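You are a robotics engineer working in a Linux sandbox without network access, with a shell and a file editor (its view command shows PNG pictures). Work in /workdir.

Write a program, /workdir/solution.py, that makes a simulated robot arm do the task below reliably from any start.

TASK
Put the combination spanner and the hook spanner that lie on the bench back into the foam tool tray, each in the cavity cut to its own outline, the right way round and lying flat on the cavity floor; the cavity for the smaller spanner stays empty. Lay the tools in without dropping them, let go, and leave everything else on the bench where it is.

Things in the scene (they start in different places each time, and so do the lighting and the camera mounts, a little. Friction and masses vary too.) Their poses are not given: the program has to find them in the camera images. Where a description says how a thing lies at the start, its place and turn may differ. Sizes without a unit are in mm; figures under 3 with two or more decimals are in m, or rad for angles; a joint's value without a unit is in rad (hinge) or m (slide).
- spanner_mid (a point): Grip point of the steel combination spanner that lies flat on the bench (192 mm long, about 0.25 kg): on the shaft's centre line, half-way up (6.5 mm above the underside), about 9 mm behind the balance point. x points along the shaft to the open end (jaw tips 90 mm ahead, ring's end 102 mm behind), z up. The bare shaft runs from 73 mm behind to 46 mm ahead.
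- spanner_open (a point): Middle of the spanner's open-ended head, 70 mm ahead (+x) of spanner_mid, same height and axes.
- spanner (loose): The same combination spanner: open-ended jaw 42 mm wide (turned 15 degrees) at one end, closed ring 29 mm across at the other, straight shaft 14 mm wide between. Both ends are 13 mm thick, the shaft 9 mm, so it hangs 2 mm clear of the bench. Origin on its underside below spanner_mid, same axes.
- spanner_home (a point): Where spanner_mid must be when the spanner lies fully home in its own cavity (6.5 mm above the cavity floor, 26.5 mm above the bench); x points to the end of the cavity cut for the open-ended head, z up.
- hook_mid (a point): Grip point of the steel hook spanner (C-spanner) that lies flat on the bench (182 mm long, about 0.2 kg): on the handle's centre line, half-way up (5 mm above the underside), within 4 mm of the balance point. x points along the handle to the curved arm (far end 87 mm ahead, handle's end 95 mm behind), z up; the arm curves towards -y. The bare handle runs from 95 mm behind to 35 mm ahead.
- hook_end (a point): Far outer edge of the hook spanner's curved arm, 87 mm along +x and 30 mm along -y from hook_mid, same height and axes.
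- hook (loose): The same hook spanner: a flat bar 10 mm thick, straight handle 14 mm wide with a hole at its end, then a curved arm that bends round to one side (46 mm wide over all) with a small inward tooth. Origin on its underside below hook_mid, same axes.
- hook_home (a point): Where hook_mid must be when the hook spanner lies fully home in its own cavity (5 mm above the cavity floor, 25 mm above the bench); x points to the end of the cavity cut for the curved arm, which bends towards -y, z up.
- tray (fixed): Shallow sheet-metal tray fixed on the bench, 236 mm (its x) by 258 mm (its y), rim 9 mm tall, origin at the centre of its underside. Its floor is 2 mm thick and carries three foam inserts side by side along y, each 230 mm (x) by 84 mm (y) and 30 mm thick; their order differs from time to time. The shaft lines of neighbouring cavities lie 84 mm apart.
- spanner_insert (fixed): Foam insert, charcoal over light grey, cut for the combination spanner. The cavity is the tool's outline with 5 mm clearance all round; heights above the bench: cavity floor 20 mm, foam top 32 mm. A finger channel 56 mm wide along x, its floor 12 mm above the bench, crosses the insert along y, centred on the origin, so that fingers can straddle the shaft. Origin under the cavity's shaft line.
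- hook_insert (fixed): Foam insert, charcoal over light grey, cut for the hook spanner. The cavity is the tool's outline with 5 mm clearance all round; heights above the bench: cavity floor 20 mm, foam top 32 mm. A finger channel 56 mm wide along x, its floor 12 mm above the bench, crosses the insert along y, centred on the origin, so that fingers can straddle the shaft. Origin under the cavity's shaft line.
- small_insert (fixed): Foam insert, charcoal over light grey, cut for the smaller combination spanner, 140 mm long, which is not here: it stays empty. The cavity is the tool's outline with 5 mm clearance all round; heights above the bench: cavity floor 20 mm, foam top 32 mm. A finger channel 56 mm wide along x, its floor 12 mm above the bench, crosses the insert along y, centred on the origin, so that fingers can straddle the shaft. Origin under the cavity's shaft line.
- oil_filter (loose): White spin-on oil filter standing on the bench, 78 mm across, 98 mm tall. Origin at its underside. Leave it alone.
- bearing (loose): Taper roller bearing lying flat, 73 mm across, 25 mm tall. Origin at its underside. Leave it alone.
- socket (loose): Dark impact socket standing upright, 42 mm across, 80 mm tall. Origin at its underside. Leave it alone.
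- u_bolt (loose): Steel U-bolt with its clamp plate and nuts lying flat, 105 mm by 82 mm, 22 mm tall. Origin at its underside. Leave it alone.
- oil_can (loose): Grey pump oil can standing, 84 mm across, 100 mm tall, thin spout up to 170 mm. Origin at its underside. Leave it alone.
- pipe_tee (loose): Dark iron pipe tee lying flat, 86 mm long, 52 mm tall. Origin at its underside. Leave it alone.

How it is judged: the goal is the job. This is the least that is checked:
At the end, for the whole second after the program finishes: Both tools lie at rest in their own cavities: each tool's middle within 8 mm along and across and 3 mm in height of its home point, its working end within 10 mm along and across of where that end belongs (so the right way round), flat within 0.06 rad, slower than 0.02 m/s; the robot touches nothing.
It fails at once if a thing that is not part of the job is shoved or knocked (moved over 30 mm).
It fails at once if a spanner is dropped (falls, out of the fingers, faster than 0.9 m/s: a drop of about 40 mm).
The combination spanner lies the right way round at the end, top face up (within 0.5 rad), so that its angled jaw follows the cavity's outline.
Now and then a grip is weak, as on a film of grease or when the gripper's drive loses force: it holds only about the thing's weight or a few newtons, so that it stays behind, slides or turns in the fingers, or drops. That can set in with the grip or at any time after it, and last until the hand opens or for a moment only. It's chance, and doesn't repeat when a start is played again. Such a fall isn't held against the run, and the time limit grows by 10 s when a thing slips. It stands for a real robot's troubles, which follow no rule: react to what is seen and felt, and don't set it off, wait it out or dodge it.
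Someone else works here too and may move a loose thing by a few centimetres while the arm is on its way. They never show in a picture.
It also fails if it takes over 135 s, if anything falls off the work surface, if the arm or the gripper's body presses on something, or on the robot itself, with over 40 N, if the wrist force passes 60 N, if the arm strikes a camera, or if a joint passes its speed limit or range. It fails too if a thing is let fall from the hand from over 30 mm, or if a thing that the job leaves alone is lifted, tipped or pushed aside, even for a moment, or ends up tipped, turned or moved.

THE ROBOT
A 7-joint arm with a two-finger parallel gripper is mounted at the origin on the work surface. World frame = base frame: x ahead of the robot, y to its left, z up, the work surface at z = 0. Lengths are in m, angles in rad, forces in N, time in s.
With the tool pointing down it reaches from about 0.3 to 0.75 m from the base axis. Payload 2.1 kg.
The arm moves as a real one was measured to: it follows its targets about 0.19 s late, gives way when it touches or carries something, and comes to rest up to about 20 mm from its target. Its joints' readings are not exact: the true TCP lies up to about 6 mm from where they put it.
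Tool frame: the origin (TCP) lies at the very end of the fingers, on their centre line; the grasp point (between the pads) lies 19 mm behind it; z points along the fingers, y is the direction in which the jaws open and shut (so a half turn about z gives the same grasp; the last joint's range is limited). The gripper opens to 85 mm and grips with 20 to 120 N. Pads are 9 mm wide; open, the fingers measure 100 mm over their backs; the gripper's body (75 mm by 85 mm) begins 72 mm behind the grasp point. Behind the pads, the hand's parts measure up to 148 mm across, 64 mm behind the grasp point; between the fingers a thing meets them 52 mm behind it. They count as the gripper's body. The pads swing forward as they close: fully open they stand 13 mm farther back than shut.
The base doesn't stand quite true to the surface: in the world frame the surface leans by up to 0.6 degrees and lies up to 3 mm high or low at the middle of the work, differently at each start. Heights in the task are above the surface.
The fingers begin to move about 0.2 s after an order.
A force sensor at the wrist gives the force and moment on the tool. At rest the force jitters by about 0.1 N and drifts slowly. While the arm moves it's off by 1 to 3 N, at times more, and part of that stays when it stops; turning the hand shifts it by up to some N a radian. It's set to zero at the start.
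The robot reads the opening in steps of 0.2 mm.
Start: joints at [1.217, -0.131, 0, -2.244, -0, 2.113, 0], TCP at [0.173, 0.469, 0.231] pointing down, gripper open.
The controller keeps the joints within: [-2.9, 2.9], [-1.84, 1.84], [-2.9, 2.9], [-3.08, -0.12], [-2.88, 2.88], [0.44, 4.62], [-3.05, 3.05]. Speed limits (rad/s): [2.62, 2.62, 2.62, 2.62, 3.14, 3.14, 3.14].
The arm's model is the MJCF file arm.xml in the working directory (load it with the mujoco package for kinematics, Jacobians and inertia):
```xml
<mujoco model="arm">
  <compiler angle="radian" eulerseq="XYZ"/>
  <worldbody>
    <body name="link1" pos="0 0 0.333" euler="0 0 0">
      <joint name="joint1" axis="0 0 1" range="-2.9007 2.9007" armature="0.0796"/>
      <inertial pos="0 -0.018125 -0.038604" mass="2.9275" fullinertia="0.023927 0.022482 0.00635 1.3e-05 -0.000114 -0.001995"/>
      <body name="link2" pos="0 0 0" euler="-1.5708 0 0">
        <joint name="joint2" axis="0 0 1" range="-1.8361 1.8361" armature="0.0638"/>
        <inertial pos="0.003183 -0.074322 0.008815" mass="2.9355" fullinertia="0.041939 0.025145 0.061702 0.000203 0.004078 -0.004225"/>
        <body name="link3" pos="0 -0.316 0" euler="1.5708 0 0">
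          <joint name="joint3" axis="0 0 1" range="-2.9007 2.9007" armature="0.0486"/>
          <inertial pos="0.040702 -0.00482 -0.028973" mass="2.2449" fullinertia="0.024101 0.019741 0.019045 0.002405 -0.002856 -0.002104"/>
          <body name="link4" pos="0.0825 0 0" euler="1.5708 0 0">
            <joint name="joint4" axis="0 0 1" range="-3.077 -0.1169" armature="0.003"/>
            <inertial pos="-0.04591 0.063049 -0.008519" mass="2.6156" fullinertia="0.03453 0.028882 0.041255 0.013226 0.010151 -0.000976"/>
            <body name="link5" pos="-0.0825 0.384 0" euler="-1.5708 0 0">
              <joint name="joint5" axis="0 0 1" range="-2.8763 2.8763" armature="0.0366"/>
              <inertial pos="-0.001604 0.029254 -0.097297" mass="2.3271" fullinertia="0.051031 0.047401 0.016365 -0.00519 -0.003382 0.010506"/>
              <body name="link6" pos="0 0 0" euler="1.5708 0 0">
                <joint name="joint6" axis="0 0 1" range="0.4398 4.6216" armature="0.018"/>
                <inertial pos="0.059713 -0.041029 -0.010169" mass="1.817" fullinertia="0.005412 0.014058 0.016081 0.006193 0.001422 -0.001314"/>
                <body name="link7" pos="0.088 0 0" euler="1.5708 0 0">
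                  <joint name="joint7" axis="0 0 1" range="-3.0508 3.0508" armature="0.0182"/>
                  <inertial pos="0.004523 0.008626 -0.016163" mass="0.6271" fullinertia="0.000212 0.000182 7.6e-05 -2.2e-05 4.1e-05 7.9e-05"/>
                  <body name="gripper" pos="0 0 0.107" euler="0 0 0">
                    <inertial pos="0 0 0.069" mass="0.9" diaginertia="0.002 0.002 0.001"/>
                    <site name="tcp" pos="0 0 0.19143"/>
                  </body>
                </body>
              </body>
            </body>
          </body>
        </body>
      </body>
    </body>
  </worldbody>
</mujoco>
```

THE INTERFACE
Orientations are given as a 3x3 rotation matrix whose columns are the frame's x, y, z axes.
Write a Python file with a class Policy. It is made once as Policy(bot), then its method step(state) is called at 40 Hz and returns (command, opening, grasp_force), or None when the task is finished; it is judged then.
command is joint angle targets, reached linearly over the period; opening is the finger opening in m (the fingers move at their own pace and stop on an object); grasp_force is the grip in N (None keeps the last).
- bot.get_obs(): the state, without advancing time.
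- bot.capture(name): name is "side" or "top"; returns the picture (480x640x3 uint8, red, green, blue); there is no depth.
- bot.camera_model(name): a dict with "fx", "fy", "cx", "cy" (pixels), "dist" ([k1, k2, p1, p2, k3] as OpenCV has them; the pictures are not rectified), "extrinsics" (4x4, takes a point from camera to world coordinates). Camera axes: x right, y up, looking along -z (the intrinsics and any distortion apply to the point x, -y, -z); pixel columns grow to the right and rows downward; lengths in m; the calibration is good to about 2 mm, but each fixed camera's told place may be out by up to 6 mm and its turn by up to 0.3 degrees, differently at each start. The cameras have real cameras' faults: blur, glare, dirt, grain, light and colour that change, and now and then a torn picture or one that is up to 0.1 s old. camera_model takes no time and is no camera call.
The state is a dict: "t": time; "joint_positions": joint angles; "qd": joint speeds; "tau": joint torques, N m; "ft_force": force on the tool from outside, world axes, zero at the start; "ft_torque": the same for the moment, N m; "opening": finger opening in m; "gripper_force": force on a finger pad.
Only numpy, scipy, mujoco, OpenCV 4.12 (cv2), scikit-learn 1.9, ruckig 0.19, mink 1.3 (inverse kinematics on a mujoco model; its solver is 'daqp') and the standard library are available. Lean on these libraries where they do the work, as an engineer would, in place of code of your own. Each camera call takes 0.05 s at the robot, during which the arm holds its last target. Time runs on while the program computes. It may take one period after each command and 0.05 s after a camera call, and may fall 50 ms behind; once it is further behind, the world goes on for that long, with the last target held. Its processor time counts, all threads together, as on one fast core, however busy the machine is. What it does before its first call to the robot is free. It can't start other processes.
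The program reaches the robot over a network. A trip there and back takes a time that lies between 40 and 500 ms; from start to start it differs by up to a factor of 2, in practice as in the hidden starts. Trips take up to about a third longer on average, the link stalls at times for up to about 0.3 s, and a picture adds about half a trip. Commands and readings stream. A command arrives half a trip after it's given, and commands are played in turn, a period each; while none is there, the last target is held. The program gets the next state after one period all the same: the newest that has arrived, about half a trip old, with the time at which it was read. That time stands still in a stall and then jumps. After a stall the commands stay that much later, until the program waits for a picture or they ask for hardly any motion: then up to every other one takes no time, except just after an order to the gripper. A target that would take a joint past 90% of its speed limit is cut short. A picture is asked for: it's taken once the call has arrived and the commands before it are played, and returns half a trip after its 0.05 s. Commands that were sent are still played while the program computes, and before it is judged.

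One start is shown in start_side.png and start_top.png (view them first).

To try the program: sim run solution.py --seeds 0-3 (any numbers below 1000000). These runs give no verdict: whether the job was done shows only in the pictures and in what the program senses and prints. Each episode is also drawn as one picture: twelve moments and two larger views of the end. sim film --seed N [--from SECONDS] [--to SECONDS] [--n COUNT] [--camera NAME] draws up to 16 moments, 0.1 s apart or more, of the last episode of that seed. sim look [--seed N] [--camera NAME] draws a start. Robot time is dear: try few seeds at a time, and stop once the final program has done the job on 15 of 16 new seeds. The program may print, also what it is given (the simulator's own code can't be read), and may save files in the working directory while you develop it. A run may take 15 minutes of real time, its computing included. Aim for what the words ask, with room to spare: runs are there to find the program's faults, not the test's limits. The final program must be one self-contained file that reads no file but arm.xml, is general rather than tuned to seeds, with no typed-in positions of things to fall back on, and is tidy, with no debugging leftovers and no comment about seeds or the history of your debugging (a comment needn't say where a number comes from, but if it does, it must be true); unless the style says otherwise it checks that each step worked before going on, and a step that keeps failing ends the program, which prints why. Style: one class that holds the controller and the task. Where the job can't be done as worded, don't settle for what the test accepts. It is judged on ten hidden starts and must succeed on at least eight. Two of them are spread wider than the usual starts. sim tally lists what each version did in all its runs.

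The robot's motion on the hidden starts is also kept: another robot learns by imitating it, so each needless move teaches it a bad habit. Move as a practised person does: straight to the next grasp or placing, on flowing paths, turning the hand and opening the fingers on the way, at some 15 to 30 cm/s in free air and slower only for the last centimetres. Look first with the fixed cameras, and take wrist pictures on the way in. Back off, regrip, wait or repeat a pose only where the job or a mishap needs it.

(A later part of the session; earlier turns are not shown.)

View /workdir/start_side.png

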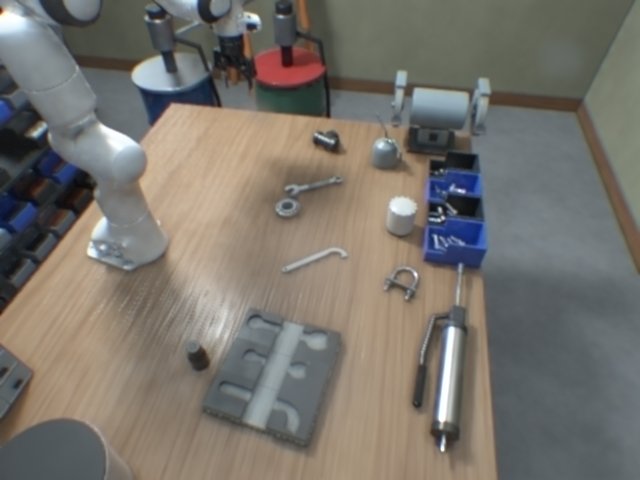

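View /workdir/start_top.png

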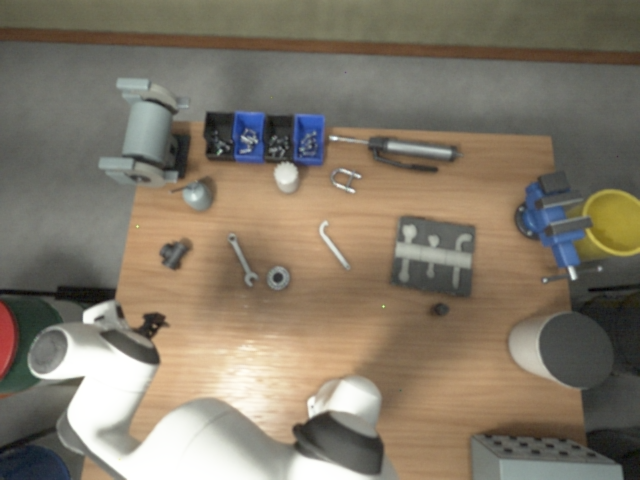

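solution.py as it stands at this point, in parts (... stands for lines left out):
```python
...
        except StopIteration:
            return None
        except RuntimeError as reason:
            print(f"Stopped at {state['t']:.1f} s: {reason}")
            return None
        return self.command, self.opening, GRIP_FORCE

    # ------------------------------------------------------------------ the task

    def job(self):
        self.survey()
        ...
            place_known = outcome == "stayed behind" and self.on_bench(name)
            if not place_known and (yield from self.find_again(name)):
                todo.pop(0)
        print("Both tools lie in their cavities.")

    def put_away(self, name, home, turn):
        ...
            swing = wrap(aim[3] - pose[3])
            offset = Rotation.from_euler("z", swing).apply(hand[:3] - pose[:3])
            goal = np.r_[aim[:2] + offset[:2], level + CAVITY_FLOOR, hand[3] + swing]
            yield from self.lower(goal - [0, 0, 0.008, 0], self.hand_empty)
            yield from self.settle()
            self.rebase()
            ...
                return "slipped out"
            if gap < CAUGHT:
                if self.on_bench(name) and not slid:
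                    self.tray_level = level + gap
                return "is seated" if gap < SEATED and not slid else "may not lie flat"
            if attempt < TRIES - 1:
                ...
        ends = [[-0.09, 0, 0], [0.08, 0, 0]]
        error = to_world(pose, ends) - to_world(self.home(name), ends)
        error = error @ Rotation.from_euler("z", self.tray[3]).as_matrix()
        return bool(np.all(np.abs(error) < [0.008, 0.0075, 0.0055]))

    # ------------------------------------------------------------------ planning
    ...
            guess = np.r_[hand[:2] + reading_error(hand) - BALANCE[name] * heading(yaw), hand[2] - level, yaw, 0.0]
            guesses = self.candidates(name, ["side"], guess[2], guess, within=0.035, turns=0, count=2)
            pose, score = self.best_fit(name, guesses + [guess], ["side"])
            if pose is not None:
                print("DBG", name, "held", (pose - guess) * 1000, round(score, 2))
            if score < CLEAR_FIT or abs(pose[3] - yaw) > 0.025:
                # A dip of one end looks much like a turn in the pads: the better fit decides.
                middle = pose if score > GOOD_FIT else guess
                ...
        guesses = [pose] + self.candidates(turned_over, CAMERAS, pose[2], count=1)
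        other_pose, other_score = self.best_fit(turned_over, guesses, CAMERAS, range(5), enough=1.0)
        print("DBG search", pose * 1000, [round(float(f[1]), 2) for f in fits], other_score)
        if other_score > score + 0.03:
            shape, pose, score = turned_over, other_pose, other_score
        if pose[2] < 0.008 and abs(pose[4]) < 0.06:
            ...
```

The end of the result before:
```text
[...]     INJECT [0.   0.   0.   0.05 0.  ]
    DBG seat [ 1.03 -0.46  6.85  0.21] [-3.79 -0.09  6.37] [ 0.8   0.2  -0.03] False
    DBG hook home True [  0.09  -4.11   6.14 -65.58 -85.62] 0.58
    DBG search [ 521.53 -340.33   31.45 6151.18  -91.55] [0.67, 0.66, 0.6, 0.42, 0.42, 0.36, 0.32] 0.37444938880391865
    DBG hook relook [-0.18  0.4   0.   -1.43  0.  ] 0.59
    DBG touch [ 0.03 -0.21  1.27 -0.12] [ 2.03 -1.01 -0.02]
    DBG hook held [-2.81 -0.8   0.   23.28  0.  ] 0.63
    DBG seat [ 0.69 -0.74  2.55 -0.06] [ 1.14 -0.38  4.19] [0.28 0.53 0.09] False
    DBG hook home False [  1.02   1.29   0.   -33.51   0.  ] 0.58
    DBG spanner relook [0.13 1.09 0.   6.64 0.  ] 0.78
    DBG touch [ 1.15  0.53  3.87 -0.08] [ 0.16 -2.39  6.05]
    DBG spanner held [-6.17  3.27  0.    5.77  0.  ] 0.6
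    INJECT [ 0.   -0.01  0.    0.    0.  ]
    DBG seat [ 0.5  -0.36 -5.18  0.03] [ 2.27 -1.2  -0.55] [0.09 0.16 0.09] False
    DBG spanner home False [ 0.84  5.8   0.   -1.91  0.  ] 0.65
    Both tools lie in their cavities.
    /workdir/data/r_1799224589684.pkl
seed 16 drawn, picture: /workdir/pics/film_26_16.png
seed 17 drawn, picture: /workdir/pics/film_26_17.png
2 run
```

```bash
cd /workdir; python - <<'E'
import re
s=open('solution.py').read()
def rep(a,b):
    global s
    assert s.count(a)==1,(a,s.count(a)); s=s.replace(a,b)
rep('self.tray_level = level + gap','self.tray_level = level + min(gap, SEATED)')
rep('goal - [0, 0, 0.008, 0], self.hand_empty','goal - [0, 0, 0.009, 0], self.hand_empty')
rep('if other_score > score + 0.03:','if other_score > max(score + 0.03, GOOD_FIT):')
rep('''            if pose is not None:
                print("DBG", name, "held", (pose - guess) * 1000, round(score, 2))
''','')
s=re.sub(r'(?m)^ *print\("DBG.*\n','',s)
rep('''        return bool(np.all(np.abs(error) < [0.008, 0.0075, 0.0055]))''','''        if np.any(np.abs(error) > [0.008, 0.0075, 0.0055]):
            return False
        along, across, _ = 1000 * np.abs(error).max(0)
        self.say(f"the {name} is home, its ends within {along:.1f} mm along and {across:.1f} mm across")
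        return True''')
s=re.sub(r'''print\(f"\{self.state\['t'\]:.1f\} s: ''','self.say(f"',s)
rep('''print(f"Stopped at {state['t']:.1f} s: {reason}")''','self.say(f"stopped, because {reason}")')
rep('print("Both tools lie in their cavities.")','self.say("both tools lie in their cavities")')
rep('''    # ------------------------------------------------------------------ the task
''','''    def say(self, text):
        print(f"{self.state['t']:.1f} s: {text}")

    # ------------------------------------------------------------------ the task
''')
open('solution.py','w').write(s)
E
cat solution.py | head -420; awk 'length>120' solution.py
```

```bash
cd /workdir; tail -n +421 solution.py
```

```text
"""Put the combination spanner and the hook spanner back into their foam cavities.

Vision: layered outline models of the tray and the tools are fitted to high-pass filtered
pictures. The held tool is measured again just above its cavity, in the same camera as the
tray, so that the errors of the camera mount and of the arm's readings drop out.
Motion: blended jerk-limited paths, sent through an inverse model of the arm's soft servo.
Heights are found by touch.

A hand pose is (x, y, z, yaw) of the TCP, pointing down. A thing's pose is
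(x, y, z, yaw, pitch) of its origin. Units are m, rad, N and s unless marked mm.
"""
import itertools

import cv2
import mink
import mujoco
import numpy as np
import ruckig
from scipy import ndimage, optimize
from scipy.spatial.transform import Rotation

DT = 0.025

# The arm's servo, fitted to recorded torques: joint springs and dampers, Cartesian ones at
# the flange, a dry friction and a constant load for each joint, and a weight at the hand that
# the servo does not carry.
JOINT_STIFFNESS = np.diag([40.0, 30, 50, 25, 35, 25, 10])
JOINT_DAMPING = np.diag([4.0, 6, 5, 5, 3, 2, 1])
FLANGE_STIFFNESS = np.diag([400.0, 400, 400, 15, 15, 15])
FLANGE_DAMPING = np.diag([37.0, 37, 37, 2, 2, 2])
FRICTION = np.array([0.96, 1.23, 0.0, 0.9, 0.0, 0.77, 0.54])
JOINT_LOAD = np.array([-0.54, -0.46, 0.4, -0.07, 0.0, -0.245, 0.02])
HAND_WEIGHT, HAND_WEIGHT_X = 2.6, -0.05
SERVO_DELAY = 0.1
WRIST_TURN_LIMIT = 2.95
# Mean calibration errors, measured in trials: of the TCP against the arm's readings, outwards
# and in azimuth, and of the cavity's centre line against the side camera's view of it.
RADIAL_ERROR, AZIMUTH_ERROR, SIGHT_ERROR = -0.007, 0.008, 0.001

TRAVEL_SPEED, LIFT_SPEED, TOUCH_SPEED, TURN_SPEED = 0.28, 0.18, 0.035, 1.7
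SLOW_STRETCH = 0.022     # the end of a way down, taken at TOUCH_SPEED
BUMP_FORCE = 22.0
GRIP_FORCE = 60.0
GRASP_OPENING, RELEASE_OPENING = 0.048, 0.034
HOLDING = (0.006, 0.018)  # the opening that is read with a shaft between the pads
HOVER = 0.065            # height of the fingertips over a tool while looking at it
PLACE_HOVER = 0.054      # height of a held tool's underside while it is lined up
OVER_TRAY, OVER_THINGS, OVER_SPOUT = 0.048, 0.12, 0.19   # travel heights
SEATED, CAUGHT = 0.004, 0.0095   # how far above the floor a tool stops; between them, a look decides
MAX_GRASPS = 5           # for each tool
TRIES = 3                # for any other step
TIME_BUDGET = 122.0

FOAM_TOP, FOAM_DARK, CAVITY_FLOOR, CHANNEL_FLOOR = 0.032, 0.024, 0.020, 0.012
INSERT_PITCH, SHAFT_OFFSET = 0.084, 0.0075
TOOLS = ("spanner", "hook")
THICKNESS = {"spanner": 0.013, "hook": 0.010}
WEIGHT = {"spanner": 2.45, "hook": 2.0}
BALANCE = {"spanner": 0.007, "hook": 0.0}

CAMERAS = ("top", "side")
PICTURE_SIZE = (480, 640)
MAP_X, MAP_Y, MAP_STEP = (0.12, 0.92), (-0.62, 0.68), 0.004   # the searched part of the bench
OUTLINE_HALF = 170       # outlines are distance maps with 1 mm cells, this far from the origin
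LENS_BLUR, SHADING_BLUR = 1.1, 1.5   # pixels
# A fit's score is the share of the picture's detail that it explains.
FAINT_FIT, GOOD_FIT, CLEAR_FIT, SURE_FIT = 0.25, 0.35, 0.45, 0.66


def wrap(angle):
    return (angle + np.pi) % (2 * np.pi) - np.pi


def heading(yaw):
    return np.array([np.cos(yaw), np.sin(yaw)])


def to_world(pose, points):
    return Rotation.from_euler("ZY", pose[3:5]).apply(points) + pose[:3]


def reading_error(point):
    """Where the TCP is, less where the arm's readings put it, in x and y."""
    x, y = point[:2]
    return RADIAL_ERROR * heading(np.arctan2(y, x)) + AZIMUTH_ERROR * np.array([-y, x])


def box_corners(half_x, half_y, heights):
    return np.array(list(itertools.product((-half_x, half_x), (-half_y, half_y), heights)))


class Policy:
    def __init__(self, bot):
        cv2.setNumThreads(1)
        self.model = mujoco.MjModel.from_xml_path("arm.xml")
        self.data = mujoco.MjData(self.model)
        self.configuration = mink.Configuration(self.model)
        self.make_outlines()

        self.bot = bot
        self.cameras = {name: dict(bot.camera_model(name)) for name in CAMERAS}
        self.state = bot.get_obs()
        self.q = np.array(self.state["joint_positions"])     # where the arm is meant to be
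        self.command = self.q.copy()
        self.opening = 0.085
        self.payload = 0.0
        self.trips = []                  # measured network round trips
        self.start_pose = self.hand_pose(self.q)

        self.views = {}                  # latest picture of each camera, with what derives from it
        self.backdrop = {}               # pictures of the tray without the tool that is sought
        self.tray = self.order = self.clearance = None
        self.tools = {}                  # latest pose of each tool
        self.touch_level = 0.0           # TCP height at which the open fingers last met the bench
        self.tray_level = None           # `level` of a tool that went home, see pick()
        self.script = self.job()

    def step(self, state):
        self.state = state
        try:
            next(self.script)
        except StopIteration:
            return None
        except RuntimeError as reason:
            self.say(f"stopped, because {reason}")
            return None
        return self.command, self.opening, GRIP_FORCE

    def say(self, text):
        print(f"{self.state['t']:.1f} s: {text}")

    # ------------------------------------------------------------------ the task

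    def job(self):
        self.survey()
        todo, tries, laid = list(self.plan_order()), dict.fromkeys(TOOLS, 0), None
        while todo:
            name = todo[0]
            if tries[name] == MAX_GRASPS or self.state["t"] > TIME_BUDGET:
                raise RuntimeError(f"the {name} is not in its cavity after {tries[name]} tries")
            grasp, home, turn = self.plan_grasp(name, self.hand_pose(self.q))
            yield from self.travel(grasp + [0, 0, HOVER, 0], opening=self.finger_room(name))
            self.capture("side")
            if laid:                     # this picture also shows the tool that was just laid in
                (other, doubtful), laid = laid, None
                if not self.seen_home(other, doubtful):
                    if not (yield from self.find_again(other)):
                        todo.insert(0, other)
                    continue

            tries[name] += 1
            outcome = yield from self.put_away(name, home, turn)
            if outcome in ("is seated", "may not lie flat") and len(todo) > 1:
                laid = (todo.pop(0), outcome != "is seated")
                continue
            if outcome == "is seated":
                yield from self.rise(0.1)
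                self.capture("side")
                if self.seen_home(name):
                    break
                outcome = "is not seen in its cavity"
            self.say(f"the {name} {outcome}")
            place_known = outcome == "stayed behind" and self.on_bench(name)
            if not place_known and (yield from self.find_again(name)):
                todo.pop(0)
        self.say("both tools lie in their cavities")

    def put_away(self, name, home, turn):
        """From above the tool to the open hand at its cavity; returns how it went."""
        if not self.look_again(name):
            return "is not where it lay"
        grasp = self.hand_for(name, self.tools[name], turn, near_yaw=self.hand_pose(self.q)[3])
        self.limit_turn(grasp)
        level = yield from self.pick(name, grasp)
        if level is None:
            yield from self.release(GRASP_OPENING)
            return "stayed behind"
        if self.tray_level is not None and self.on_bench(name):
            level = np.clip(self.tray_level, level - 0.007, level + 0.007)
        self.payload, width = WEIGHT[name], self.state["opening"]

        over_cavity = np.r_[home[:2], level + PLACE_HOVER, home[3]]
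        stopped_at = yield from self.travel(over_cavity, carried=True, stop=self.hand_empty)
        if stopped_at is not None and self.hand_empty():
            self.payload = 0.0
            return "stayed behind" if np.linalg.norm(stopped_at[:2] - grasp[:2]) < 0.04 else "slipped out"
        if stopped_at is not None:
            raise RuntimeError(f"the {name} ran into something on the way")
        outcome = yield from self.place(name, turn, level, width)
        yield from self.release(RELEASE_OPENING)
        return outcome

    def pick(self, name, grasp):
        """Grip the tool. Returns its level, the TCP height that would put it on the bench, or None."""
        on_bench = self.on_bench(name)
        goal = grasp + [0, 0, self.touch_level, 0]
        rest_force = self.state["ft_force"][2]
        self.opening = self.finger_room(name)
        for depth in (0.011, 0.02) if on_bench else (0.0,):
            yield from self.lower(goal - [0, 0, depth, 0])
            yield from self.settle(until=lambda: self.state["ft_force"][2] - rest_force > 4.0)
            hand = self.hand_pose(self.state["joint_positions"])
            touching = self.state["ft_force"][2] - rest_force > 2.5 or hand[2] > goal[2] - depth + 0.004
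            if touching:
                break
        if on_bench and not touching:
            raise RuntimeError(f"the fingers do not find the bench beside the {name}")

        # The pads swing forward as they close, so the hand eases off the surface meanwhile.
        self.rebase()
        swing, self.opening = 0.003 * (self.opening / GRASP_OPENING) ** 2, 0.0
        if touching:
            yield from self.rise(hand[2] + swing + 0.001)
        yield from self.settle(0.3 if touching else 0.6)
        if self.state["gripper_force"] < 0.7 * GRIP_FORCE and not self.hand_empty():
            self.say(f"the grip on the {name} is weak, gripping again")
            self.opening = RELEASE_OPENING
            yield from self.hold(0.45)
            self.opening = 0.0
            yield from self.settle(0.6)
        self.rebase()
        if not HOLDING[0] < self.state["opening"] < HOLDING[1]:
            return None
        if on_bench:
            self.touch_level = np.clip(hand[2], -0.012, 0.008)
        return self.hand_pose(self.q)[2] - grasp[2]

    def place(self, name, turn, level, width):
        """Line the held tool up by sight and press it lightly onto the cavity floor."""
        aim = self.home(name) + [0, SIGHT_ERROR, 0, 0, 0]
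        slid = False
        for attempt in range(TRIES):
            yield from self.hold(0.1)
            self.capture("side")
            if not slid and self.state["opening"] < width - 0.0005:
                slid, level = True, level + 0.004    # the pads close a little as a tool slides to their tips
            pose = self.see_held(name, turn, level)
            if pose is None:
                return "slipped out" if self.hand_empty() else "is not seen in the hand"
            hand = self.hand_pose(self.q)
            swing = wrap(aim[3] - pose[3])
            offset = Rotation.from_euler("z", swing).apply(hand[:3] - pose[:3])
            goal = np.r_[aim[:2] + offset[:2], level + CAVITY_FLOOR, hand[3] + swing]
            yield from self.lower(goal - [0, 0, 0.009, 0], self.hand_empty)
            yield from self.settle()
            self.rebase()
            gap = self.hand_pose(self.q)[2] - goal[2]
            if self.hand_empty():
                return "slipped out"
            if gap < CAUGHT:
                if self.on_bench(name) and not slid:
                    self.tray_level = level + min(gap, SEATED)
                return "is seated" if gap < SEATED and not slid else "may not lie flat"
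            if attempt < TRIES - 1:
                self.say(f"the {name} caught on the foam, lining it up again")
                level += np.clip(gap - (FOAM_TOP - CAVITY_FLOOR), -0.003, 0.003)
                yield from self.rise(level + PLACE_HOVER - 0.005)
        return "does not go in"

    def release(self, opening):
        """Open the fingers, but never on a tool that is still up in the air."""
        if self.payload and not self.hand_empty() and self.hand_pose(self.q)[2] > FOAM_TOP + 0.014:
            yield from self.lower(self.hand_pose(self.q) * [1, 1, 0, 1] + [0, 0, FOAM_TOP - 0.004, 0])
            yield from self.settle()
            self.rebase()
        self.payload, self.opening = 0.0, opening
        yield from self.hold(0.4)

    def on_bench(self, name):
        return self.tools[name][2] == 0.0

    def hand_empty(self):
        return self.state["opening"] < HOLDING[0]

    def find_again(self, name):
        """After a mishap: clear the cameras' view and find the tool. True if it lies home."""
        hand = self.hand_pose(self.q)
        azimuth = np.arctan2(hand[1], hand[0]) + 0.8
        lookouts = [self.start_pose]
        if azimuth < self.start_pose[3]:
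            lookouts.insert(0, np.r_[0.4 * heading(azimuth), OVER_SPOUT, hand[3] + 0.8])
        for lookout in lookouts:
            yield from self.travel(lookout, opening=GRASP_OPENING)
            yield from self.hold(0.1)
            for camera in CAMERAS:
                self.capture(camera)
            shape, pose, score = self.search_anywhere(name)
            if score > CLEAR_FIT or (score > GOOD_FIT and lookout is lookouts[-1]):
                break
        else:
            raise RuntimeError(f"the {name} is nowhere to be seen")
        if shape != name:
            raise RuntimeError(f"the {name} has fallen upside down, and this program cannot turn it over")
        at_home = self.is_home(name, pose)
        self.tools[name] = self.home(name) if at_home else pose
        if not at_home:
            self.tray_level = None
        return at_home

    def is_home(self, name, pose):
        ends = [[-0.09, 0, 0], [0.08, 0, 0]]
        error = to_world(pose, ends) - to_world(self.home(name), ends)
        error = error @ Rotation.from_euler("z", self.tray[3]).as_matrix()
        if np.any(np.abs(error) > [0.008, 0.0075, 0.0055]):
            return False
        along, across, _ = 1000 * np.abs(error).max(0)
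        self.say(f"the {name} is home, its ends within {along:.1f} mm along and {across:.1f} mm across")
        return True

    # ------------------------------------------------------------------ planning

    def plan_order(self):
        """The order with the least travel, unless one tool lies in the way of gripping the other."""
        def cost(order):
            hand, total = self.start_pose, 0.0
            for name in order:
                grasp, home, _ = self.plan_grasp(name, hand)
                total += self.effort(hand, grasp) + self.effort(grasp, home)
                hand = home
            return total + 200 * (GRASP_OPENING - self.finger_room(order[0]))
        return min(itertools.permutations(TOOLS), key=cost)

    def plan_grasp(self, name, hand):
        """Hand poses at the tool and at its cavity, and the hand's turn against the tool."""
        options = []
        for turn in (0.0, np.pi):
            grasp, home = (self.hand_for(name, tool, turn) for tool in (self.tools[name], self.home(name)))
            cost = self.effort(hand, grasp) + self.effort(grasp, home)
            cost += 50 * self.limit_turn(grasp) + 300 * self.limit_turn(home)
            wrist_housing = grasp[:2] + 0.09 * heading(grasp[3])
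            cost += 3 * (self.room(wrist_housing, "tall") < 0.04)
            options.append((cost, grasp, home, turn))
        return min(options, key=lambda option: option[0])[1:]

    @staticmethod
    def hand_for(name, tool, turn, near_yaw=None):
        """The hand pose, in the arm's readings, that grips a tool at its balance point."""
        point = to_world(tool, [BALANCE[name], 0, 0])
        point[:2] -= reading_error(point)
        if near_yaw is None:
            near_yaw = np.arctan2(point[1], point[0])
        return np.r_[point, near_yaw + wrap(tool[3] + turn - near_yaw)]

    def finger_room(self, name):
        """The widest useful opening at which the fingers miss the other tool and the tray."""
        obstacles = [(other, pose) for other, pose in self.tools.items() if other != name and self.on_bench(other)]
        if self.on_bench(name):
            obstacles.append(("pan", self.tray))
        for opening in np.linspace(GRASP_OPENING, 0.026, 6):
            side = opening / 2 + 0.003
            fingers = to_world(self.tools[name], [[BALANCE[name], -side, 0], [BALANCE[name], side, 0]])
            if all(self.distance_to(key, pose, fingers).min() > 0.01 for key, pose in obstacles):
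                break
        return float(opening)

    @staticmethod
    def limit_turn(pose):
        """Keep the pose's yaw within the last joint's range; returns the angle cut off."""
        turn = pose[3] - np.arctan2(pose[1], pose[0])
        excess = turn - np.clip(turn, -WRIST_TURN_LIMIT, WRIST_TURN_LIMIT)
        pose[3] -= excess
        return abs(excess)

    @staticmethod
    def effort(start, goal):
        return max(np.linalg.norm(goal[:2] - start[:2]) / TRAVEL_SPEED,
                   abs(goal[3] - start[3]) / TURN_SPEED) + 0.2 * abs(goal[3] - start[3])

    def home(self, name):
        across = (self.order.index(name) - 1) * INSERT_PITCH + SHAFT_OFFSET
        return np.r_[to_world(self.tray, [0, across, CAVITY_FLOOR]), self.tray[3], 0.0]

    # ------------------------------------------------------------------ motion

    def hand_pose(self, q):
        self.data.qpos[:] = q
        mujoco.mj_kinematics(self.model, self.data)
        site = self.data.site("tcp")
        rough_yaw = q[0] + q[2] - q[6]
        return np.r_[site.xpos, rough_yaw + wrap(np.arctan2(site.xmat[3], site.xmat[0]) - rough_yaw)]

    def rebase(self):
        """Go on from where the resting arm really is; this also takes any pressure off."""
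        self.q = np.array(self.state["joint_positions"])

    def solve_path(self, poses):
        """Joint path from self.q through hand poses. Joints 3 and 5 are left where they are."""
        hand = mink.FrameTask("tcp", "site", position_cost=1.0, orientation_cost=0.3)
        posture = mink.PostureTask(self.model, cost=[0, 0, 30, 0, 30, 0, 0])
        posture.set_target(self.q)
        self.configuration.update(self.q)
        path = []
        for pose in [poses[0], *poses, poses[-1]]:
            down = mink.SO3(np.r_[0.0, heading(pose[3] / 2), 0.0])
            hand.set_target(mink.SE3.from_rotation_and_translation(down, pose[:3]))
            velocity = mink.solve_ik(self.configuration, [hand, posture], DT, "daqp", 1e-9, limits=[])
            self.configuration.integrate_inplace(velocity, DT)
            path.append(self.configuration.q)
        path = np.array(path[1:])
        if np.linalg.norm(self.hand_pose(path[-1])[:3] - poses[-1][:3]) > 0.005:
            raise RuntimeError(f"{poses[-1][:3].round(3)} is out of reach")
        fade = np.clip(1 - np.arange(len(path)) / min(12, len(path) - 1), 0, 1)
        return path + np.outer(fade ** 2 * (3 - 2 * fade), self.q - path[0])

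    def servo(self, q, velocity=np.zeros(7), acceleration=np.zeros(7), direction=np.zeros(7)):
        """Set the joint target that makes the soft arm pass through q."""
        model, data = self.model, self.data
        data.qpos[:] = self.q = q
        mujoco.mj_fwdPosition(model, data)
        hand, site = model.body("gripper").id, data.site("tcp")
        flange, inertial = np.zeros((6, 7)), np.zeros(7)
        mujoco.mj_jacBody(model, data, flange[:3], flange[3:], hand)
        mujoco.mj_mulM(model, data, inertial, acceleration)
        torque = (inertial + (JOINT_DAMPING + flange.T @ FLANGE_DAMPING @ flange) @ velocity
                  + FRICTION * direction + JOINT_LOAD)
        for weight, x in ((HAND_WEIGHT, HAND_WEIGHT_X), (self.payload, 0.0)):
            mujoco.mj_applyFT(model, data, [0, 0, weight], np.zeros(3), site.xpos + x * site.xmat[::3], hand, torque)
        target = q + np.linalg.solve(JOINT_STIFFNESS + flange.T @ FLANGE_STIFFNESS @ flange, torque)
        self.command = np.clip(target, model.jnt_range[:, 0] + 0.01, model.jnt_range[:, 1] - 0.01)

            down = np.interp(np.linspace(0, 1, max(len(fastest), end - begin)), np.linspace(0, 1, len(fastest)), fastest)
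        known = self.views["top"]["hidden"] | self.region("top", to_world(self.tray, box_corners(0.13, 0.14, (0, FOAM_TOP))))
        self.clearance = {kind: ndimage.distance_transform_edt(~ndimage.binary_opening(mask, np.ones((4, 4)))) * MAP_STEP
```

```text
    def follow(self, poses, stop=lambda: False, order=(0, None)):
        """Run along hand poses, with an order (tick, opening) to the fingers on the way.

        Brakes when stop() says so or when the hand pushes hard on something, and then
        returns the hand pose at which that was read.
        """
        path = self.solve_path(poses)
        rest_force = np.array(self.state["ft_force"])
        stopped_at, pushes, i = None, 0, 0
        while i < len(path):
            pushes = pushes + 1 if np.linalg.norm(self.state["ft_force"] - rest_force) > BUMP_FORCE else 0
            if stopped_at is None and (pushes > 2 or stop()):
                stopped_at = self.hand_pose(self.state["joint_positions"])
                ticks = i + np.r_[0, np.cumsum(np.linspace(1, 0, 8 if pushes else 14))]
                brake = [np.interp(ticks, np.arange(len(path)), joint) for joint in path.T]
                path = np.vstack([path[:i], np.transpose(brake)])
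            near = path[np.clip(np.arange(i - 2, i + 3), 0, len(path) - 1)]
            rates = np.diff(near, axis=0) / DT
            self.servo(path[i], rates[1:3].mean(0), (rates[2:] - rates[:2]).mean(0) / (2 * DT),
                       np.tanh(rates / 0.001).mean(0))
            if i == order[0] and order[1] is not None:
                self.opening = order[1]
            i += 1
            yield
        return stopped_at

    def hold(self, seconds):
        self.servo(self.q)
        for _ in range(round(seconds / DT)):
            yield

    def settle(self, seconds=0.0, until=lambda: False):
        """Wait until the readings show the arm at rest, after the last command or with until() true."""
        seen_at = self.state["t"] + np.median(self.trips) + SERVO_DELAY + seconds
        self.servo(self.q)
        while self.state["t"] < seen_at + 1.0:
            if np.abs(self.state["qd"]).max() < 0.02 and (self.state["t"] >= seen_at or until()):
                break
            yield

    @staticmethod
    def ramp(distance, speed, turn=0.0):
        """Jerk-limited progress from 0 to 1, one value a period, for a move with a turn."""
        size = max(abs(distance) / speed, abs(turn) / TURN_SPEED, 1e-3)
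        request, trajectory = ruckig.InputParameter(1), ruckig.Trajectory(1)
        request.target_position = [size]
        request.max_velocity, request.max_acceleration, request.max_jerk = [1.0], [3.2], [20.0]
        ruckig.Ruckig(1).calculate(request, trajectory)
        times = np.linspace(0, trajectory.duration, int(np.ceil(trajectory.duration / DT)) + 1)
        return np.array([trajectory.at_time(t)[0][0] for t in times]) / size

    @staticmethod
    def compose(start, moves):
        """Hand poses from overlapping moves, each (change of pose, first tick, ramp)."""
        ticks = np.arange(max(first + len(ramp) for _, first, ramp in moves))
        return start + sum(np.outer(ramp[np.clip(ticks - first, 0, len(ramp) - 1)], change)
                           for change, first, ramp in moves)

    def rise(self, height):
        start = self.hand_pose(self.q)
        lift = height - start[2]
        yield from self.follow(self.compose(start, [([0, 0, lift, 0], 0, self.ramp(lift, LIFT_SPEED))]))

    def travel(self, goal, carried=False, opening=None, stop=lambda: False):
        """One arc: going across starts, and coming down begins, as early as the obstacles allow."""
        start, goal = self.hand_pose(self.q), goal.copy()
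        self.limit_turn(goal)
        change = (goal - start) * [1, 1, 0, 1]
        across = self.ramp(np.linalg.norm(change[:2]), TRAVEL_SPEED, change[3])
        need = np.array([self.needed_height(start + share * change, carried) for share in across])
        sweep = np.linalg.norm(change[:2]) + 0.1 * abs(change[3])
        need[np.minimum(across, 1 - across) * sweep < 0.003] = -1.0
        apex = max(need.max() + 0.012, start[2], goal[2])
        up, fastest = self.ramp(apex - start[2], LIFT_SPEED), self.ramp(apex - goal[2], LIFT_SPEED)

        def clears(poses, first):
            return np.all(poses[first:first + len(across), 2] >= need)

        for first in range(len(up)):
            moves = [([0, 0, apex - start[2], 0], 0, up), (change, first, across)]
            if clears(self.compose(start, moves), first):
                break
        end = first + len(across)
        for begin in range(max(0, len(up) - 10), max(end, len(up)) + 3, 3):
            down = np.interp(np.linspace(0, 1, max(len(fastest), end - begin)), np.linspace(0, 1, len(fastest)), fastest)
            poses = self.compose(start, moves + [([0, 0, goal[2] - apex, 0], begin, down)])
            if clears(poses, first):
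                break
        return (yield from self.follow(poses, stop, (first + len(across) // 4, opening)))

    def lower(self, goal, stop=lambda: False):
        """Line up over the goal while coming down, and take the last stretch slowly."""
        start = self.hand_pose(self.q)
        change = (goal - start) * [1, 1, 0, 1]
        slow_part = min(SLOW_STRETCH, start[2] - goal[2])
        fast_part = start[2] - goal[2] - slow_part
        across = self.ramp(np.linalg.norm(change[:2]), 0.1, 2 * change[3])
        fast = self.ramp(fast_part, LIFT_SPEED)
        first = max(0, len(across) + 5 - len(fast))
        poses = self.compose(start, [(change, 0, across), ([0, 0, -fast_part, 0], first, fast),
                                     ([0, 0, -slow_part, 0], max(0, first + len(fast) - 12),
                                      self.ramp(slow_part, TOUCH_SPEED))])
        yield from self.follow(poses, stop)

    def room(self, points, kind):
        """Least distance from points on the bench to an obstacle of a kind."""
        cells = (np.reshape(points, (-1, 2)) - [MAP_X[0], MAP_Y[0]]) / MAP_STEP
        return ndimage.map_coordinates(self.clearance[kind], cells.T, order=1, mode="nearest").min()

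    def needed_height(self, pose, carried):
        """Least fingertip height at a place: over the tray, the other things or the can's spout."""
        reach, tall_margin = (0.105, 0.025) if carried else (0.0, 0.07)
        points = pose[:2] + np.outer(np.linspace(-reach, reach, 9), heading(pose[3]))
        if self.room(points, "tall") < tall_margin:
            return OVER_SPOUT
        return OVER_THINGS if self.room(points, "any") < 0.05 else OVER_TRAY

    # ------------------------------------------------------------------ shapes

    def make_outlines(self):
        """Signed distance maps of the tools and of the foam; the figures here are in mm."""
        cells = np.arange(-OUTLINE_HALF, OUTLINE_HALF + 1, dtype=np.float32)
        x, y = np.meshgrid(cells, cells)

        def box(y, x0, x1, y0, y1):
            a, b = np.maximum(x0 - x, x - x1), np.maximum(y0 - y, y - y1)
            return np.hypot(np.maximum(a, 0), np.maximum(b, 0)) + np.minimum(np.maximum(a, b), 0)

        def spanner(y, scale, solid):
            cos, sin = heading(np.radians(15))
            u, v = (x - 70 * scale) * cos + y * sin, y * cos - (x - 70 * scale) * sin
            jaw = np.maximum(np.hypot(u, v) - 21 * scale, u - (16 if solid else 19) * scale)
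            ring = np.hypot(x + 87.5 * scale, y) - 14.5 * scale
            if not solid:
                jaw = np.maximum(jaw, 9 - np.hypot(np.minimum(u - 0.7, 0), v))
                ring = np.maximum(ring, -4.5 - ring)
            return np.min([jaw, ring, box(y, -75 * scale, 52 * scale, -7 * scale, 7 * scale)], 0)

        def hook(y, solid):
            handle = np.hypot(x - np.clip(x, -88, 37), y) - 7
            radius = np.hypot(x - 50, y + 30)
            arm = np.max([radius - 37, 26 - radius, 38 - x, -39 - y], 0)
            if not solid:
                handle = np.maximum(handle, 3.7 - np.hypot(x + 88, y))
            return np.min([handle, arm, box(y, 70.5, 80, -39, -15 if solid else -31)], 0)

        cavity = {"spanner": lambda y: spanner(y, 1.0, True), "hook": lambda y: hook(y, True),
                  "small": lambda y: spanner(y, 0.73, True)}
        outlines = {"spanner": spanner(y, 1.0, False), "hook": hook(y, False),
                    "pan": box(y, -118, 118, -129, 129), "foam": box(y, -115, 115, -126, 126)}
        outlines["banks"] = np.maximum(outlines["foam"], 28 - np.abs(x))
        for name in TOOLS:
            outlines[name + " upside down"] = outlines[name][::-1]
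        self.orders = list(itertools.permutations(cavity))
        for order in self.orders:
            cut = np.min([cavity[name](y - 1000 * ((i - 1) * INSERT_PITCH + SHAFT_OFFSET))
                          for i, name in enumerate(order)], 0)
            outlines[order] = np.maximum(outlines["banks"], 5 - cut)
        self.outlines = {key: (value / 1000).astype(np.float32) for key, value in outlines.items()}

    def stamp(self, picture, yaw, half_size):
        """A picture on the outline grid, turned by yaw and sampled like the bench map."""
        cells = round(half_size / MAP_STEP)
        cos, sin = heading(yaw) * MAP_STEP * 1000
        matrix = np.array([[sin, cos], [cos, -sin]])
        matrix = np.c_[matrix, OUTLINE_HALF - matrix @ [cells, cells]]
        return cv2.warpAffine(picture, matrix, (2 * cells + 1, 2 * cells + 1),
                              flags=cv2.INTER_LINEAR | cv2.WARP_INVERSE_MAP,
                              borderMode=cv2.BORDER_REPLICATE)

    def distance_to(self, key, pose, points):
        """Level distance from points to the outline of a thing at pose; negative inside it."""
        local = Rotation.from_euler("z", -pose[3]).apply(points - pose[:3])
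        cells = 1000 * local[..., 1::-1] + OUTLINE_HALF
        return ndimage.map_coordinates(self.outlines[key], cells.T, order=1, mode="nearest")

    def soft_mask(self, key, grow=0.0):
        return np.clip(0.5 - (self.outlines[key] - grow) / 0.005, 0, 1)

    # ------------------------------------------------------------------ cameras

    def capture(self, camera):
        before = self.state["t"]
        picture = self.bot.capture(camera).astype(np.float32)
        self.state = self.bot.get_obs()
        self.views[camera] = {"picture": picture, "hidden": self.hidden_by_arm(camera)}
        self.trips.append(np.clip((self.state["t"] - before - 0.05) / 1.5, 0.04, 0.7))

    def project(self, camera, points):
        lens = self.cameras[camera]
        mount, (k1, k2, _, _, k3) = np.asarray(lens["extrinsics"]), lens["dist"]
        local = (np.asarray(points) - mount[:3, 3]) @ mount[:3, :3]
        ideal = local[..., :2] / local[..., 2:] * [-1, 1]
        r2 = np.minimum(np.sum(ideal ** 2, -1, keepdims=True), 2.0)
        distorted = ideal * (1 + r2 * (k1 + r2 * (k2 + r2 * k3)))
        return distorted * [lens["fx"], lens["fy"]] + [lens["cx"], lens["cy"]]

    @staticmethod
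    def map_points(height):
        x, y = np.meshgrid(np.arange(*MAP_X, MAP_STEP), np.arange(*MAP_Y, MAP_STEP), indexing="ij")
        return np.dstack([x, y, np.full_like(x, height)])

    def bench_map(self, camera, picture, height):
        """The picture laid out on a level plane; rows run along x and columns along y."""
        pixels = self.project(camera, self.map_points(height)).astype(np.float32)
        return cv2.remap(picture, pixels, None, cv2.INTER_LINEAR, borderMode=cv2.BORDER_REPLICATE)

    def region(self, camera, points):
        """Mask of the pixels that the convex hull of the points covers."""
        mask = np.zeros(PICTURE_SIZE, np.uint8)
        hull = cv2.convexHull(self.project(camera, points).round().astype(np.int32))
        return cv2.fillConvexPoly(mask, hull, 1) > 0

    def hidden_by_arm(self, camera):
        """Mask of the pixels that the arm and the hand may cover."""
        self.hand_pose(self.state["joint_positions"])
        site = self.data.site("tcp")
        finger = self.state["opening"] / 2 + 0.012
        ring = np.array([[*heading(angle), 0] for angle in np.linspace(0, 2 * np.pi, 12, endpoint=False)])
        parts = [box_corners(0.012, finger, (0.0, -0.05)), box_corners(0.02, finger / 2 + 0.05, (-0.05, -0.1)),
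                 np.vstack([0.048 * ring + [0, 0, z] for z in (-0.095, -0.3)]),
                 box_corners(0.03, 0.05, (-0.15, -0.22)) + [0.055, 0, 0]]
        parts = [part @ site.xmat.reshape(3, 3).T + site.xpos for part in parts]
        ball = np.vstack([ring, ring[:, [0, 2, 1]], ring[:, ::-1]])
        joints = [self.data.body(name).xpos + radius * ball
                  for name, radius in (("link7", 0.06), ("link5", 0.08), ("link4", 0.1), ("link2", 0.1))]
        parts += [np.vstack(pair) for pair in zip(joints, joints[1:])]
        return np.any([self.region(camera, part) for part in parts], 0)

    def patch(self, camera, points):
        """The part of the latest picture round the points, with the ray of each pixel."""
        lens, view, region = self.cameras[camera], self.views[camera], self.region(camera, points)
        left, top, width, height = cv2.boundingRect(region.astype(np.uint8))
        if min(width, height) < 8:
            return None
        window = np.s_[top:top + height, left:left + width]
        pixels = np.dstack(np.mgrid[window][::-1]).astype(np.float32)
        matrix = np.array([[lens["fx"], 0, lens["cx"]], [0, lens["fy"], lens["cy"]], [0, 0, 1]])
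        ideal = cv2.undistortPoints(pixels.reshape(-1, 1, 2), matrix, np.asarray(lens["dist"]))
        rays = np.dstack([ideal.reshape(height, width, 2) * [1, -1], -np.ones((height, width))])
        mount = np.asarray(lens["extrinsics"])
        return {"window": window, "used": (region & ~view["hidden"])[window],
                "detail": self.detail(view["picture"][window]),
                "eye": mount[:3, 3], "rays": (rays @ mount[:3, :3].T).astype(np.float32),
                "pixel": float(np.linalg.norm(mount[:3, 3] - points.mean(0)) / lens["fx"])}

    # ------------------------------------------------------------------ model fitting

    @staticmethod
    def detail(picture, blur=0.0):
        """The picture without its shading; blur makes a drawn one as soft as the lens would."""
        if blur:
            picture = cv2.GaussianBlur(picture, (7, 7), blur)
        return picture - cv2.GaussianBlur(picture, (9, 9), SHADING_BLUR)

    def slicer(self, patch, pose):
        """A function that draws an outline, at some heights of a thing at pose, into the patch."""
        rotation = Rotation.from_euler("ZY", pose[3:5]).as_matrix().astype(np.float32)
        eye = ((patch["eye"] - pose[:3]) @ rotation).astype(np.float32) * 1000
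        rays = patch["rays"] @ rotation
        slopes = rays[..., :2] / rays[..., 2:]

        def draw(key, *heights):
            distances = [cv2.remap(self.outlines[key], eye[:2] + OUTLINE_HALF + (1000 * z - eye[2]) * slopes,
                                   None, cv2.INTER_LINEAR, borderMode=cv2.BORDER_REPLICATE) for z in heights]
            return np.clip(0.5 - np.min(distances, 0) / patch["pixel"], 0, 1)
        return draw

    @staticmethod
    def unexplained(features, detail):
< truncated lines 271-277 >
...self.slicer(patch, pose)
        layers = np.maximum.accumulate([
            draw(self.order, FOAM_TOP), draw(self.order, FOAM_DARK), draw(self.order, CAVITY_FLOOR),
            draw("banks", CAVITY_FLOOR), draw("banks", CHANNEL_FLOOR), draw("foam", CHANNEL_FLOOR),
            draw("pan", 0.009, 0.0)])
        top, dark_wall, pale_wall, floor, channel_wall, channel, rim = np.diff(layers, axis=0, prepend=np.float32(0))
        wall, floors, bench = pale_wall + channel_wall, floor + channel, 1 - layers[-1]
        inside = draw("foam", FOAM_TOP)
        by_foam, by_pan = (cv2.GaussianBlur(layers[i], (15, 15), 2.5) for i in (2, -1))
        (foam_v, foam_u), (pan_v, pan_u) = np.gradient(5 * by_foam), np.gradient(5 * by_pan)
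        features = [top, dark_wall, dark_wall * foam_u, wall * inside, wall * (1 - inside), wall * foam_u,
                    floor, channel, floors * by_foam, floors * foam_u, floors * foam_v, rim,
                    bench * by_pan, bench * pan_u, bench * pan_v]
        features = self.detail(np.dstack(features), LENS_BLUR)[patch["used"]]
        return self.unexplained(features, patch["detail"][patch["used"]])

    def tool_residual(self, patch, shape, pose):
        draw = self.slicer(patch, pose)
        thickness = THICKNESS[shape.split()[0]]
        top = draw(shape, min(thickness, 0.012))
        whole = np.maximum(top, draw(shape, 0.6 * thickness, 0.002))
        rows, columns = np.indices(top.shape, np.float32) / 50
        layers = cv2.GaussianBlur(np.dstack([top, top * rows, top * columns, whole - top, whole]), (7, 7), LENS_BLUR)
        features = self.detail(layers[..., :4])[patch["used"]]
        behind = self.detail(patch["background"] * (1 - layers[..., 4:]))[patch["used"]]
        return self.unexplained(features, patch["detail"][patch["used"]] - behind)

    @staticmethod
    def refine(residual, pose, free, steps=10):
        """Robust least squares over the free entries of the pose."""
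        units = np.eye(5)[free] * [0.001, 0.001, 0.001, 0.01, 0.01]

        def error(x):
            return residual(pose + x @ units).ravel()
        start = np.zeros(len(free))
        result = optimize.least_squares(error, start, lambda x: optimize.approx_fprime(x, error, 0.3),
                                        loss="soft_l1", f_scale=np.std(error(start)) + 1e-6,
                                        x_scale=4.0, ftol=1e-3, max_nfev=steps)
        return pose + result.x @ units, result.fun

    def fit_tray(self, camera, pose):
        patch = self.patch(camera, to_world(pose, box_corners(0.135, 0.145, (0, FOAM_TOP))))
        if patch is None or patch["used"].sum() < 1000:
            return pose, 0.0
        pose, left = self.refine(lambda p: self.tray_residual(patch, p), pose, [0, 1, 3], 12)
        return pose, 1 - np.mean(left ** 2) / np.mean(patch["detail"][patch["used"]] ** 2)

    def background(self, camera):
        """The latest picture without the sought tool: the tray's backdrop, and plain bench."""
        view, earlier = self.views[camera], self.backdrop[camera]
        if "background" not in view:
            plain = cv2.medianBlur(view["picture"].astype(np.uint8), 25)
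            tray = self.region(camera, to_world(self.tray, box_corners(0.135, 0.145, (0, FOAM_TOP))))
            seen = tray & ~view["hidden"]
            gain = np.median((view["picture"][seen] + 1) / (earlier[seen] + 1), 0) if seen.any() else 1.0
            blend = cv2.blur(tray.astype(np.float32), (9, 9))[..., None]
            view["background"] = (blend * earlier * gain + (1 - blend) * plain).astype(np.float32)
        return view["background"]

    def fit_tool(self, shape, pose, cameras, free=(0, 1, 3)):
        """The refined pose, and the share of the detail round it that the tool explains."""
        patches = []
        for camera in cameras:
            patch = self.patch(camera, to_world(pose, box_corners(0.12, 0.045, (0, 0.013))))
            if patch is not None and patch["used"].sum() > 200:
                patch["background"] = self.background(camera)[patch["window"]]
                patches.append(patch)
        if not patches:
            return pose, 0.0
        bare = [(p["detail"] - self.detail(p["background"]))[p["used"]] for p in patches]
        scales = [np.sqrt(np.mean(b ** 2)) + 1e-6 for b in bare]
        pose, left = self.refine(lambda at: np.vstack([self.tool_residual(p, shape, at) / s
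                                                       for p, s in zip(patches, scales)]), pose, list(free))
        return pose, 1 - np.mean(left ** 2)

    # ------------------------------------------------------------------ finding things

    def survey(self):
        """Find the tray, the tools and the obstacles before the arm moves."""
        for attempt in range(TRIES):
            for camera in CAMERAS:
                self.capture(camera)
                self.backdrop[camera] = self.views[camera]["picture"]
            missing = "tray"
            if self.find_tray():
                self.tools = {}
                for missing in TOOLS:
                    pose, score = self.best_fit(missing, self.candidates(missing, CAMERAS, 0.0), CAMERAS)
                    if score < (GOOD_FIT if attempt else CLEAR_FIT):
                        break
                    self.tools[missing] = pose
                else:
                    self.map_obstacles()
                    return
        raise RuntimeError(f"the {missing} cannot be made out in the pictures")

    def find_tray(self):
        """Pose and insert order of the tray; the cameras are then shifted to agree on it."""
        maps = [np.log(self.bench_map(camera, self.views[camera]["picture"], 0.028) + 10) for camera in CAMERAS]
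        red = sum(m[..., 0] - cv2.GaussianBlur(m[..., 0], (0, 0), 12) for m in maps)
        dark = {order: -self.soft_mask(order) for order in self.orders}
        typical = np.mean(list(dark.values()), 0)
        half = 0.164

        def match(area, picture, yaw):
            scores = cv2.matchTemplate(area, self.stamp(picture, yaw, half), cv2.TM_CCOEFF_NORMED)
            return scores.max(), np.array(np.unravel_index(scores.argmax(), scores.shape))

        (_, corner), rough_yaw = max(((match(red, typical, yaw), yaw) for yaw in np.radians(np.arange(0, 180, 6))),
                                     key=lambda found: found[0][0])
        corner, size = np.maximum(corner - 4, 0), 2 * round(half / MAP_STEP) + 9
        area = red[corner[0]:corner[0] + size, corner[1]:corner[1] + size]
        yaws = rough_yaw + np.radians([-3, 0, 3, 177, 180, 183])
        (_, cell), self.order, yaw = max(((match(area, dark[order], yaw), order, yaw)
                                          for order in self.orders for yaw in yaws), key=lambda found: found[0][0])
        guess = np.r_[(corner + cell) * MAP_STEP + half + [MAP_X[0], MAP_Y[0]], 0, wrap(yaw), 0]
        poses, scores = zip(*(self.fit_tray(camera, guess) for camera in CAMERAS))
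        if min(scores) < FAINT_FIT or max(scores) < CLEAR_FIT or np.abs(poses[0] - poses[1]).max() > 0.035:
            return False
        self.tray = np.mean(poses, 0)
        for camera, pose in zip(CAMERAS, poses):
            shift = np.eye(4)
            shift[:3, :3] = Rotation.from_euler("z", self.tray[3] - pose[3]).as_matrix()
            shift[:3, 3] = self.tray[:3] - shift[:3, :3] @ pose[:3]
            self.cameras[camera]["extrinsics"] = shift @ self.cameras[camera]["extrinsics"]
        return True

    def candidates(self, shape, cameras, height, near=None, within=0.07, turns=6, count=3):
        """Rough poses at which something steel-coloured has the outline; anywhere, or near a pose."""
        points = self.map_points(height)
        allowed = np.abs(np.linalg.norm(points[..., :2], axis=2) - 0.535) < 0.275
        yaws = np.radians(np.arange(0, 360, 6))
        if near is not None:
            allowed = np.linalg.norm(points[..., :2] - near[:2], axis=2) < within
            yaws = near[3] + np.radians(6 * np.arange(-turns, turns + 1))
        steel = 0
        for camera in cameras:
            view = self.views[camera]
            blue = np.log((view["picture"][..., 2] + 10) / (self.background(camera)[..., 2] + 10))
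            seen = ~view["hidden"]
            for other, pose in self.tools.items():
                if other != shape.split()[0] and np.all(pose == self.home(other)):
                    seen &= ~self.region(camera, to_world(pose, box_corners(0.105, 0.012, (0.01,))))
            steel = steel + self.bench_map(camera, np.tanh(3 * blue) * seen, height + 0.011)
        body = self.soft_mask(shape)
        rim = self.soft_mask(shape, 0.009) - body
        kernel = body / body.sum() - rim / rim.sum()
        scores = np.array([cv2.filter2D(steel, -1, self.stamp(kernel, yaw, 0.116)) for yaw in yaws]) * allowed
        poses = []
        while len(poses) < count and scores.max() > 0:
            turn, row, column = np.unravel_index(scores.argmax(), scores.shape)
            poses.append(np.r_[points[row, column], yaws[turn], 0])
            alike = np.abs(wrap(yaws - yaws[turn])) < 0.4
            scores[alike, max(row - 4, 0):row + 5, max(column - 4, 0):column + 5] = 0
        return poses

    def best_fit(self, shape, guesses, cameras, free=(0, 1, 3), enough=SURE_FIT):
        """Fit the guesses in turn until one is convincing."""
        best = (None, 0.0)
        for guess in guesses:
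            best = max(best, self.fit_tool(shape, guess, cameras, free), key=lambda fit: fit[1])
            if best[1] > enough:
                break
        return best

    def look_again(self, name):
        """Update the tool's pose from the side picture, in case someone has moved it."""
        known = self.tools[name]
        for attempt in range(2):
            if attempt:
                self.capture("side")
            guesses = [np.r_[pose[:4], known[4]] for pose in self.candidates(name, ["side"], known[2], known, count=2)]
            pose, score = self.best_fit(name, guesses + [known], ["side"])
            self.rebase()
            if score > (GOOD_FIT if attempt else CLEAR_FIT):
                if np.linalg.norm(pose[:2] - known[:2]) < 0.007 and abs(wrap(pose[3] - known[3])) < 0.05:
                    pose = np.r_[(pose[:2] + known[:2]) / 2, known[2:]]
                self.tools[name] = pose
                return True
        return False

    def see_held(self, name, turn, level):
        """Pose of the tool in the hand, from the side picture and its known height, or None."""
        for attempt in range(2):
            if attempt:
                self.capture("side")
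            self.rebase()
            if self.hand_empty():
                break
            hand = self.hand_pose(self.q)
            yaw = hand[3] - turn
            guess = np.r_[hand[:2] + reading_error(hand) - BALANCE[name] * heading(yaw), hand[2] - level, yaw, 0.0]
            guesses = self.candidates(name, ["side"], guess[2], guess, within=0.035, turns=0, count=2)
            pose, score = self.best_fit(name, guesses + [guess], ["side"])
            if score < CLEAR_FIT or abs(pose[3] - yaw) > 0.025:
                # A dip of one end looks much like a turn in the pads: the better fit decides.
                middle = pose if score > GOOD_FIT else guess
                enough = np.clip(score - 0.1, 0.5, SURE_FIT)
                dips = [np.r_[middle[:3], yaw, dip] for dip in (0.0, 0.1, -0.1, 0.2, -0.2, 0.32, -0.32, 0.45, -0.45)]
                dipped, dipped_score = self.best_fit(name, dips, ["side"], (0, 1, 4), enough)
                if dipped_score > score + 0.02 - 0.4 * abs(middle[3] - yaw):
                    pose, score = dipped, dipped_score
            if score > GOOD_FIT:
                return pose
        return None

    def seen_home(self, name, doubtful=False):
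        """Whether the side picture shows the tool home; in doubt both cameras measure its height."""
        home, cameras, free = self.home(name), ["side"], (0, 1, 3)
        if doubtful:
            self.capture("top")
            cameras, free = CAMERAS, range(5)
            outline = self.region("top", to_world(home, box_corners(0.1, 0.02, (0.01,))))
            if self.views["top"]["hidden"][outline].mean() > 0.2:
                return False
        guesses = [home] + self.candidates(name, cameras, CAVITY_FLOOR, home, within=0.012, turns=0, count=1)
        pose, score = self.best_fit(name, guesses, cameras, free, CLEAR_FIT)
        if score < FAINT_FIT or not self.is_home(name, pose):
            return False
        self.tools[name] = home
        view = self.views["side"]
        self.backdrop["side"] = np.where(view["hidden"][..., None], self.backdrop["side"], view["picture"])
        return True

    def search_anywhere(self, name):
        """Shape, pose and score of a tool that may lie on the bench or on the tray, either face up."""
        guesses = [self.home(name)]
        for height in (0.0, 0.016, FOAM_TOP):
            guesses += self.candidates(name, CAMERAS, height, count=2)
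        fits = sorted((self.fit_tool(name, guess, CAMERAS, range(5)) for guess in guesses), key=lambda fit: -fit[1])
        shape, (pose, score) = name, fits[0]
        turned_over = name + " upside down"
        guesses = [pose] + self.candidates(turned_over, CAMERAS, pose[2], count=1)
        other_pose, other_score = self.best_fit(turned_over, guesses, CAMERAS, range(5), enough=1.0)
        if other_score > max(score + 0.03, GOOD_FIT):
            shape, pose, score = turned_over, other_pose, other_score
        if pose[2] < 0.008 and abs(pose[4]) < 0.06:
            pose, _ = self.fit_tool(shape, pose * [1, 1, 0, 1, 0], CAMERAS)
        return shape, pose, score

    def map_obstacles(self):
        """Distance maps to anything that is not wood, and to what of it stands tall."""
        not_wood = {}
        for camera in CAMERAS:
            picture = cv2.GaussianBlur(self.views[camera]["picture"], (0, 0), 1.2)
            bench = cv2.medianBlur(picture.astype(np.uint8), 101)
            change = np.log((picture + 5) / (bench + np.float32(5)))
            not_wood[camera] = np.float32((np.abs(change.mean(2)) > 0.35) | (change[..., 2] - change[..., 0] > 0.17))
        known = self.views["top"]["hidden"] | self.region("top", to_world(self.tray, box_corners(0.13, 0.14, (0, FOAM_TOP))))
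        for pose in self.tools.values():
            known |= self.region("top", to_world(pose, box_corners(0.108, 0.035, (0.01,)) - [0.005, 0.01, 0]))
        not_wood["top"][known] = 0
        things = self.bench_map("top", not_wood["top"], 0.02) > 0.5
        tall = np.all([self.bench_map(camera, not_wood[camera], height) > 0.5
                       for camera in CAMERAS for height in (0.03, 0.055, 0.08)], 0)
        self.clearance = {kind: ndimage.distance_transform_edt(~ndimage.binary_opening(mask, np.ones((4, 4)))) * MAP_STEP
                          for kind, mask in (("any", things), ("tall", tall))}
```

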